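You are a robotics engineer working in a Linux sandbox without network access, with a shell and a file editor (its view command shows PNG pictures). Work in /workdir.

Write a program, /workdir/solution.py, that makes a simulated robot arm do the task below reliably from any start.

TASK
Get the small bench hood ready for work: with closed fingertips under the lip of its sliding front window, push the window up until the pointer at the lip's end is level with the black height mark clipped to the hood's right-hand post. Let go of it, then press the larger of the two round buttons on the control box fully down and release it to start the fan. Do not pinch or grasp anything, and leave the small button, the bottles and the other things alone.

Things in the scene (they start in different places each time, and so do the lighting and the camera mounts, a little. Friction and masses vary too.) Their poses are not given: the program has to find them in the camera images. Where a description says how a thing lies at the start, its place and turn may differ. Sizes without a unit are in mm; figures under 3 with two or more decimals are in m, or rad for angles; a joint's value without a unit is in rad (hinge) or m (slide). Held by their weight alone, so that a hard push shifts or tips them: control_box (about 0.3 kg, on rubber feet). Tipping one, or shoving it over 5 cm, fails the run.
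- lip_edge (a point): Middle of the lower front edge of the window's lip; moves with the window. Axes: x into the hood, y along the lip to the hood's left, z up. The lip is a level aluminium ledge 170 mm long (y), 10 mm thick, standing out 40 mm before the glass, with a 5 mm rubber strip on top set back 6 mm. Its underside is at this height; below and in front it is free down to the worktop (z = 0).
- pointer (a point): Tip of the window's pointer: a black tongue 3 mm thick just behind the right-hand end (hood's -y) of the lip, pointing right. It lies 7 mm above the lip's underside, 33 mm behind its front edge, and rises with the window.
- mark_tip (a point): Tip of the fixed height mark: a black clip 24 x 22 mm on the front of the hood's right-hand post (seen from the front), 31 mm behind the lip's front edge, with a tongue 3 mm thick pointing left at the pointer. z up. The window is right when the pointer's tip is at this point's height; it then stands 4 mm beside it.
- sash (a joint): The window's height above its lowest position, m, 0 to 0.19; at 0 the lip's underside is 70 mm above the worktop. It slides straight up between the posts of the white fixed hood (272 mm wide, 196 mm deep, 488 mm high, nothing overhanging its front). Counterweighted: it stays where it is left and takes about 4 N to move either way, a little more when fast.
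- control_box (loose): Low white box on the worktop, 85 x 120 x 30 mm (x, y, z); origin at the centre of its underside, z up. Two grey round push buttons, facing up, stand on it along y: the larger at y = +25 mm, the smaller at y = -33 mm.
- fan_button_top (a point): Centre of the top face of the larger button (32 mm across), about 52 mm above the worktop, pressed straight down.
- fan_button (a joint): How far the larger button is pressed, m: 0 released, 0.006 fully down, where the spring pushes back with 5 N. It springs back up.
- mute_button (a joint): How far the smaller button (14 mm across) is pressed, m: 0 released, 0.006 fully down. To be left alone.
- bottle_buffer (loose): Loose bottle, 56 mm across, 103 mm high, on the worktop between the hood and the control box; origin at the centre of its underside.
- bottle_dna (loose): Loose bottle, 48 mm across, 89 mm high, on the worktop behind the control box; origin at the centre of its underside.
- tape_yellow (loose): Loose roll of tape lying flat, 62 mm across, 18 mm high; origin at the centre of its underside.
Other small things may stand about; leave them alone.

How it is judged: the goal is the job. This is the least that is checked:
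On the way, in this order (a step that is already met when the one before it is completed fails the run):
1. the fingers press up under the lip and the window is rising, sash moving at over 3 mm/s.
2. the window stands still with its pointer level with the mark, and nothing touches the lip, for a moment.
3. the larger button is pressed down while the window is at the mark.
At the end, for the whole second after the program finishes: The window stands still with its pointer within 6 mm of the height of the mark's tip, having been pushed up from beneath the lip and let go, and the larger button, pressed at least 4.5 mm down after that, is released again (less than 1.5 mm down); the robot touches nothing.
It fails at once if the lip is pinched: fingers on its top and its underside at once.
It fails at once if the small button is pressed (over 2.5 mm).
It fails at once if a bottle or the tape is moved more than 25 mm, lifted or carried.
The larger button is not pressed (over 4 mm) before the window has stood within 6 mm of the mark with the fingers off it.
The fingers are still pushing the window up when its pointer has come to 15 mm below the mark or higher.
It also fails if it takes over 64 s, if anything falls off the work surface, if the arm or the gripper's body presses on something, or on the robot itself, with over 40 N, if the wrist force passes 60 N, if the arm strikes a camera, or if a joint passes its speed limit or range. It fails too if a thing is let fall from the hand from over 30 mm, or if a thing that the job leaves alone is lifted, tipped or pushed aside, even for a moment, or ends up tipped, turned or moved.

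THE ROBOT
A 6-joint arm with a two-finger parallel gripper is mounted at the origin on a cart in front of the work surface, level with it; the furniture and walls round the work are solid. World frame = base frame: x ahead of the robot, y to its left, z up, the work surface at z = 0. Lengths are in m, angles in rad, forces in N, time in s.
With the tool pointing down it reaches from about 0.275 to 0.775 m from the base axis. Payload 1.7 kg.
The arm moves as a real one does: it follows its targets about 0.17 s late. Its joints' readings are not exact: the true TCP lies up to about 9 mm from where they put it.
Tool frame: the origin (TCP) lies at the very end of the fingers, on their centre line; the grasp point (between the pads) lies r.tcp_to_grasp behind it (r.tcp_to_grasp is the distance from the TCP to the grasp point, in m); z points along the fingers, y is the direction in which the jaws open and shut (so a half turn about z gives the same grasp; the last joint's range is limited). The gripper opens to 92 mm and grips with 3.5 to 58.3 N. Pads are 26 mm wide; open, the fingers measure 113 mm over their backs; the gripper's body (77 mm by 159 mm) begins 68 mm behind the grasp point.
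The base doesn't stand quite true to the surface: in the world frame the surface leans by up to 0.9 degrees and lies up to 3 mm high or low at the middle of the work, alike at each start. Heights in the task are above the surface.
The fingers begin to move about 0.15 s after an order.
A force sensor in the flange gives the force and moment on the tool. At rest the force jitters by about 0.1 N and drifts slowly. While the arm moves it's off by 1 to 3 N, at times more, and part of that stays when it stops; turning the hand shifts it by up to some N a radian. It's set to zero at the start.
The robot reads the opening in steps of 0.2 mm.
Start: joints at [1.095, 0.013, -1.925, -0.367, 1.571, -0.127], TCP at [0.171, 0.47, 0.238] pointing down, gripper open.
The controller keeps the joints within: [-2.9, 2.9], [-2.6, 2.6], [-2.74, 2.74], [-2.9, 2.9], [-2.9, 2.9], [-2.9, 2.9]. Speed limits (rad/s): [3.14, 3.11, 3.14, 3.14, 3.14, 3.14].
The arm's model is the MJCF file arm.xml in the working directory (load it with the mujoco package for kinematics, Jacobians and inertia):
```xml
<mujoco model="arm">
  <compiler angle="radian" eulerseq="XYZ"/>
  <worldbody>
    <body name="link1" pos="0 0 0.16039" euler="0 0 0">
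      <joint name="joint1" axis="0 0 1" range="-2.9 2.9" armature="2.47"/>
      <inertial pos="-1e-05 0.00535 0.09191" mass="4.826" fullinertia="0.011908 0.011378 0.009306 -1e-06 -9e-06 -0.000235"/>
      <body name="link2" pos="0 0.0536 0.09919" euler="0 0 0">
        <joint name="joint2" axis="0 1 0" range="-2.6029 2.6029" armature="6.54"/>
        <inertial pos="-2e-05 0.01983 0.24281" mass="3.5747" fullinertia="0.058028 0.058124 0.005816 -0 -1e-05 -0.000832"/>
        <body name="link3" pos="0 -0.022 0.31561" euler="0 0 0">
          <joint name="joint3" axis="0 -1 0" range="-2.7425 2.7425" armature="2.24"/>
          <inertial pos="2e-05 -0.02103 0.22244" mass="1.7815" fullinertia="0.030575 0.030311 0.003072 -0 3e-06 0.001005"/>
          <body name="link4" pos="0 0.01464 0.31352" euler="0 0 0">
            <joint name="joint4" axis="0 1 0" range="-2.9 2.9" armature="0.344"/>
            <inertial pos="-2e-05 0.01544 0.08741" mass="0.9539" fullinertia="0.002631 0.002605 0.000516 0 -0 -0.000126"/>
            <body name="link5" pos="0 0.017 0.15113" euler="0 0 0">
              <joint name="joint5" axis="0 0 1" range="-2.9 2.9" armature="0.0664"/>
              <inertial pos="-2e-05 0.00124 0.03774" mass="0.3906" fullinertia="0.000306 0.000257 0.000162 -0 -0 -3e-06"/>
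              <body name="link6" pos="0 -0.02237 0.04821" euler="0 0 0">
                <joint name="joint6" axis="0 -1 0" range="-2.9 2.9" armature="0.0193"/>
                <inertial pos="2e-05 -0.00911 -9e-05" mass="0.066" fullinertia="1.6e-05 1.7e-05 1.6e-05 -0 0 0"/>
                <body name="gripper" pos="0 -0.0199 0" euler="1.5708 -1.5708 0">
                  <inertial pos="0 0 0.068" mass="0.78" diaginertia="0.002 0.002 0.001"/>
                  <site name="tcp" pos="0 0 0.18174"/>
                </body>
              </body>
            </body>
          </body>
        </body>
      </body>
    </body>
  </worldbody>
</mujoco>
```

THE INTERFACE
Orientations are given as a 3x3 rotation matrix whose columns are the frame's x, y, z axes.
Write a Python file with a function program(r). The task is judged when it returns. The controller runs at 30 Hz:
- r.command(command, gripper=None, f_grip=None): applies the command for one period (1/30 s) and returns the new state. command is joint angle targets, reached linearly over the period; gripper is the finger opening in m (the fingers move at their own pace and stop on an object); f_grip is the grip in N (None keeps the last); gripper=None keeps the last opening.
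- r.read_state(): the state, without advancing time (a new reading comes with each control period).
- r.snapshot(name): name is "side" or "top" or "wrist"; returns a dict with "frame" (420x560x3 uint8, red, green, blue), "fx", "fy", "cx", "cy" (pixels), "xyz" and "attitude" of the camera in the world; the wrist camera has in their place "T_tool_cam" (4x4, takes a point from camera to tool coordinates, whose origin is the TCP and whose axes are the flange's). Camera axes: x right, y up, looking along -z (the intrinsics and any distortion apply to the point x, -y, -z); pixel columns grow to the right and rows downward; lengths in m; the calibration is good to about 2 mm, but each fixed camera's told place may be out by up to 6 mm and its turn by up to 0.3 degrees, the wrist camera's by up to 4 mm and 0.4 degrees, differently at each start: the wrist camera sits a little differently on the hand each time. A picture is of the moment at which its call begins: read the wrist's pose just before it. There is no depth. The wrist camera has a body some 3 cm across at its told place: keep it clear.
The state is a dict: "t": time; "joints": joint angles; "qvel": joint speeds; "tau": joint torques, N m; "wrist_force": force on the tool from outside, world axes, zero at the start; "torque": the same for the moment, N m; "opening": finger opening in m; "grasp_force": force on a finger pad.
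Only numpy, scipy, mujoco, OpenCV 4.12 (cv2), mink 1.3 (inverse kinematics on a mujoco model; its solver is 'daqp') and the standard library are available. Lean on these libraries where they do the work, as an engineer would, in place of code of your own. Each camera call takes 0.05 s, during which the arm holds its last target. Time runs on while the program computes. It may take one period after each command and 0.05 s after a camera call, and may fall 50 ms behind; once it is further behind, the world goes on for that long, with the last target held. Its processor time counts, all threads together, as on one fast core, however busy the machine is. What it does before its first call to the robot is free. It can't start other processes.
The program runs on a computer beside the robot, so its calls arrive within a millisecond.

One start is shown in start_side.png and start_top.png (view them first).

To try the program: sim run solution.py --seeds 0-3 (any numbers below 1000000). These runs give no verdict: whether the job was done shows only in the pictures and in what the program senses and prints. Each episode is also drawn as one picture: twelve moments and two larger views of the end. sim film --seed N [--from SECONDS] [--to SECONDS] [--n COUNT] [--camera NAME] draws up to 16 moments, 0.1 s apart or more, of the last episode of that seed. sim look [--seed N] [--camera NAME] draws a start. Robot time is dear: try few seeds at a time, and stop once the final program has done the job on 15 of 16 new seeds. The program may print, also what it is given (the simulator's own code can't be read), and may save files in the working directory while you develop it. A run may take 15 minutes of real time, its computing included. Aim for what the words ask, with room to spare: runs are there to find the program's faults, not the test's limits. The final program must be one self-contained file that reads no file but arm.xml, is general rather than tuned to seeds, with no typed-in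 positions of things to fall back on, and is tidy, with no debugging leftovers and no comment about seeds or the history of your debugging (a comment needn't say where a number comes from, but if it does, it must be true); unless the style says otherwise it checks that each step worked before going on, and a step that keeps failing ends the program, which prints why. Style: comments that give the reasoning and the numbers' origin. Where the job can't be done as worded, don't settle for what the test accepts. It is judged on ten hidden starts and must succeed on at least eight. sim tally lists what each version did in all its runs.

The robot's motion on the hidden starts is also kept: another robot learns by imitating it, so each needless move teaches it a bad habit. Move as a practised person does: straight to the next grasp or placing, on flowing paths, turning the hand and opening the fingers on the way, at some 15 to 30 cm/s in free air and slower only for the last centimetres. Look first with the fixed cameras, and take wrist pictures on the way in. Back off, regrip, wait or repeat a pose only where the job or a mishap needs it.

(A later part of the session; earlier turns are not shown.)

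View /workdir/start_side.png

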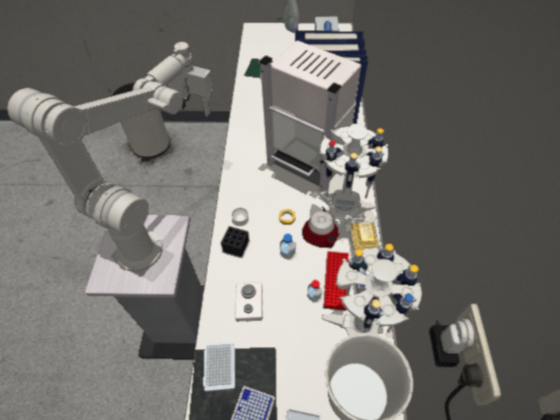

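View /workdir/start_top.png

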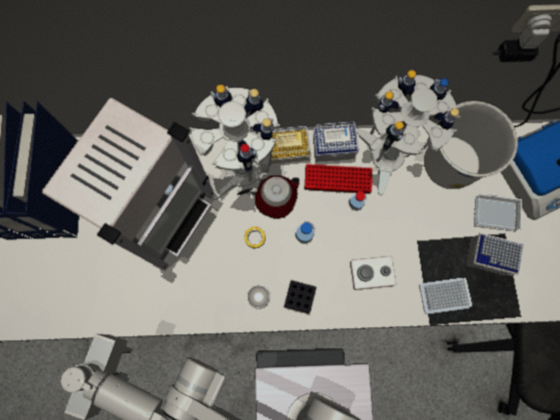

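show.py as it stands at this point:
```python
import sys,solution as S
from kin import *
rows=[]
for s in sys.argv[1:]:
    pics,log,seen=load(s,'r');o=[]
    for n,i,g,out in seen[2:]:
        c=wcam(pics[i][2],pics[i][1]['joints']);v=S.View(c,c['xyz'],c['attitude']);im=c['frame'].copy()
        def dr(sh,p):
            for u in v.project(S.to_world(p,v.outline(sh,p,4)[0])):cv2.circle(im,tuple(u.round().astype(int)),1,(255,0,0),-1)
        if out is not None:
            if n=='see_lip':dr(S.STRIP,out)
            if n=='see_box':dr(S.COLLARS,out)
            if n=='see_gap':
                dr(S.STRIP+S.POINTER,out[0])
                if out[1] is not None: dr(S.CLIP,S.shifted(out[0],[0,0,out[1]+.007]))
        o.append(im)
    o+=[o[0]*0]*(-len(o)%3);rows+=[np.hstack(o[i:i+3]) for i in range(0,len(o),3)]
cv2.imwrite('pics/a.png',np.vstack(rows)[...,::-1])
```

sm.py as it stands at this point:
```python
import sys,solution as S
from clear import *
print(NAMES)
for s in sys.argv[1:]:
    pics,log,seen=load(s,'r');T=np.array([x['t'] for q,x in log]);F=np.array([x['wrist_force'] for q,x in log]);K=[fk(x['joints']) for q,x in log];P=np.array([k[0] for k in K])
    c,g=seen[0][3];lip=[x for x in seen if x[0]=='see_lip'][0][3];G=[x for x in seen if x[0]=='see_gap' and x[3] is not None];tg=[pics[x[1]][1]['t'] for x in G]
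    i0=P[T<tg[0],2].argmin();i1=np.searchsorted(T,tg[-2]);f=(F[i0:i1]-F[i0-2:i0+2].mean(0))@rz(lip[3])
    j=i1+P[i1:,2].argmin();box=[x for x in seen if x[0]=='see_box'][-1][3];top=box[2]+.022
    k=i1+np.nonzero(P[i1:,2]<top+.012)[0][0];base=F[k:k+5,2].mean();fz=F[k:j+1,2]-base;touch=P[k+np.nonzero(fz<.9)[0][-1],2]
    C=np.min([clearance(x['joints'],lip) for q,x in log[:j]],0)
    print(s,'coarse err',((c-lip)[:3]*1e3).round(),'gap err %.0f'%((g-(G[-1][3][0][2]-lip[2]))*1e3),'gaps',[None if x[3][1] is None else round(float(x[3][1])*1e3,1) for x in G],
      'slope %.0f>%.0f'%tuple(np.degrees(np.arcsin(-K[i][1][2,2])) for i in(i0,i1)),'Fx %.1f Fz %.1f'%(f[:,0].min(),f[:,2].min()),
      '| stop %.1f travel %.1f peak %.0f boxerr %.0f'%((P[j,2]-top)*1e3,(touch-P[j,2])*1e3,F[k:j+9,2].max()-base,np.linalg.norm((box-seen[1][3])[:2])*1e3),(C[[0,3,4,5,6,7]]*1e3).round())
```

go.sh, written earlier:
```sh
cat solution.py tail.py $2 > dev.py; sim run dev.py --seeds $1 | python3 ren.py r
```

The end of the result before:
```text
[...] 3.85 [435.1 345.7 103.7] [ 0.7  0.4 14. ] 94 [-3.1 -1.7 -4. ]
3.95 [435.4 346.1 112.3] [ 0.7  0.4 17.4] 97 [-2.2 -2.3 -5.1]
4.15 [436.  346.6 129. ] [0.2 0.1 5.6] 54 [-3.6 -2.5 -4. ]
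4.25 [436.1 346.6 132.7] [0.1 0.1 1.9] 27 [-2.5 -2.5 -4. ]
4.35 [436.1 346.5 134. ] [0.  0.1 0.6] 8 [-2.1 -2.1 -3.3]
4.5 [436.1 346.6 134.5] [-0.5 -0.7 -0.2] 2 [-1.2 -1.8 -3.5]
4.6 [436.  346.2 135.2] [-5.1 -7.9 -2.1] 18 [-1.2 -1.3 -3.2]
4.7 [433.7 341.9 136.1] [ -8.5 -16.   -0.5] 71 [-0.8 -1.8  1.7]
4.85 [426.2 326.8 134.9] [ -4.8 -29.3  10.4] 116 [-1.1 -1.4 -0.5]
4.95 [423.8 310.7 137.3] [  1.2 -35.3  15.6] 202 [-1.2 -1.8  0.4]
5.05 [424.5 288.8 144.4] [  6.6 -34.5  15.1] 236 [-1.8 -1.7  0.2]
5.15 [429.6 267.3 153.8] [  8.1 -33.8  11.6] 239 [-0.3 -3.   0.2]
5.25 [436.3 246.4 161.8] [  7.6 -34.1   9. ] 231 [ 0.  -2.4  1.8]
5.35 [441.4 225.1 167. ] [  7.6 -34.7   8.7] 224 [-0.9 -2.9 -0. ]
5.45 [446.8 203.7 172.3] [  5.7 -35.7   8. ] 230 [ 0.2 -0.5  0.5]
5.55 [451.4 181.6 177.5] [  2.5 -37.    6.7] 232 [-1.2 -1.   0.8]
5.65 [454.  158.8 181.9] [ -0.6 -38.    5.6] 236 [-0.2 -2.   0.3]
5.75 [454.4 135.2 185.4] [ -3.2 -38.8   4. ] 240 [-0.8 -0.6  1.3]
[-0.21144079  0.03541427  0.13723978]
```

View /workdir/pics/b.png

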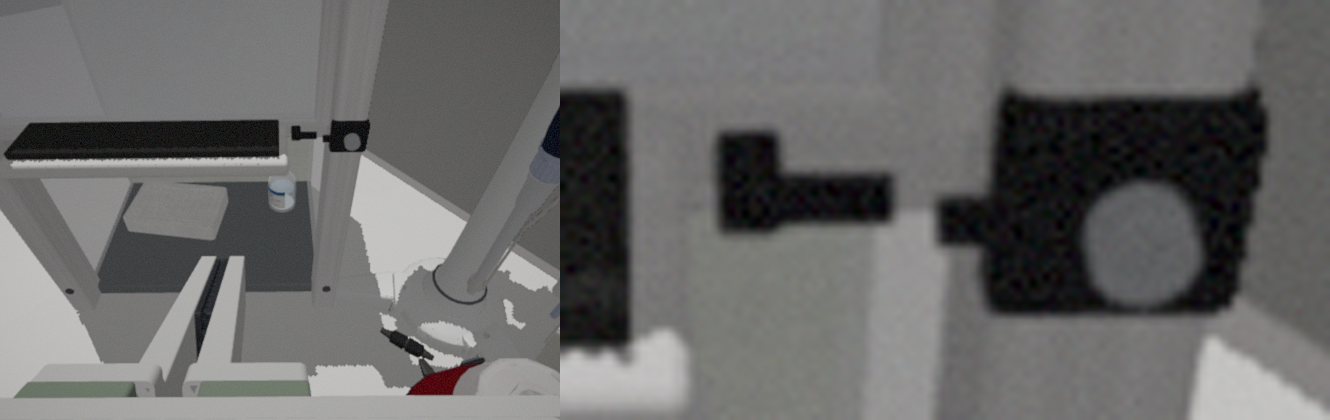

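```bash
cd /workdir; python3 show.py 7; cp pics/a.png pics/b.png; bash go.sh 9-11 | grep -v -e see_ -e find_; python3 sm.py 9 10 11; python3 show.py 9 11
```

View /workdir/pics/b.png

View /workdir/pics/a.png

```text
seed 9: ran (11.77 s, 0.09 s of it while the program computed)
  peaks (forces smoothed over 0.04 s; joint_speed as a share of its limit): {'wrist_N': 11.74, 'joint_speed': 0.48}
  printed:
    Done: pointer +1.3 mm from the mark, fan button pressed and released.
seed 10: ran (10.56 s, 0.09 s of it while the program computed)
  peaks (forces smoothed over 0.04 s; joint_speed as a share of its limit): {'wrist_N': 15.11, 'joint_speed': 0.6}
  printed:
    Done: pointer +1.3 mm from the mark, fan button pressed and released.
seed 11: ran (12.31 s, 0.12 s of it while the program computed)
  peaks (forces smoothed over 0.04 s; joint_speed as a share of its limit): {'wrist_N': 19.8, 'joint_speed': 0.69}
  printed:
    Trying again: the window is not where the fingers should have pushed it.
    Trying again: a pose is out of the arm's reach.
    Stopped: the fingers met something above the button.
seed 9 drawn, picture: /workdir/pics/film_23_9.png
seed 10 drawn, picture: /workdir/pics/film_23_10.png
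seed 11 drawn, picture: /workdir/pics/film_23_11.png
3 run
post glass body-lip carousel vortex armz fingerz base
9 coarse err [-3. -2.  6.] gap err -2 gaps [None, 25.7, 15.0, -1.3, -1.3] slope 47>35 Fx -6.1 Fz -7.3 | stop -5.1 travel 6.0 peak 11 boxerr 6 [ 40.  15.  31.  83.  42. 119.]
10 coarse err [-4. -1.  6.] gap err -4 gaps [44.3, 15.7, -0.3, -1.3] slope 59>36 Fx -6.0 Fz -7.1 | stop -4.5 travel 6.8 peak 15 boxerr 5 [ 28.  39.  67. 106.  49. 119.]
11 coarse err [-18.  -2.  10.] gap err -2 gaps [None, None, 15.2, 6.7, 0.3, -0.7] slope 61>41 Fx -2.6 Fz -9.3 | stop 2.3 travel 5.8 peak 12 boxerr 17 [ 27. 177. 208.  69.  12.  -0.]
```

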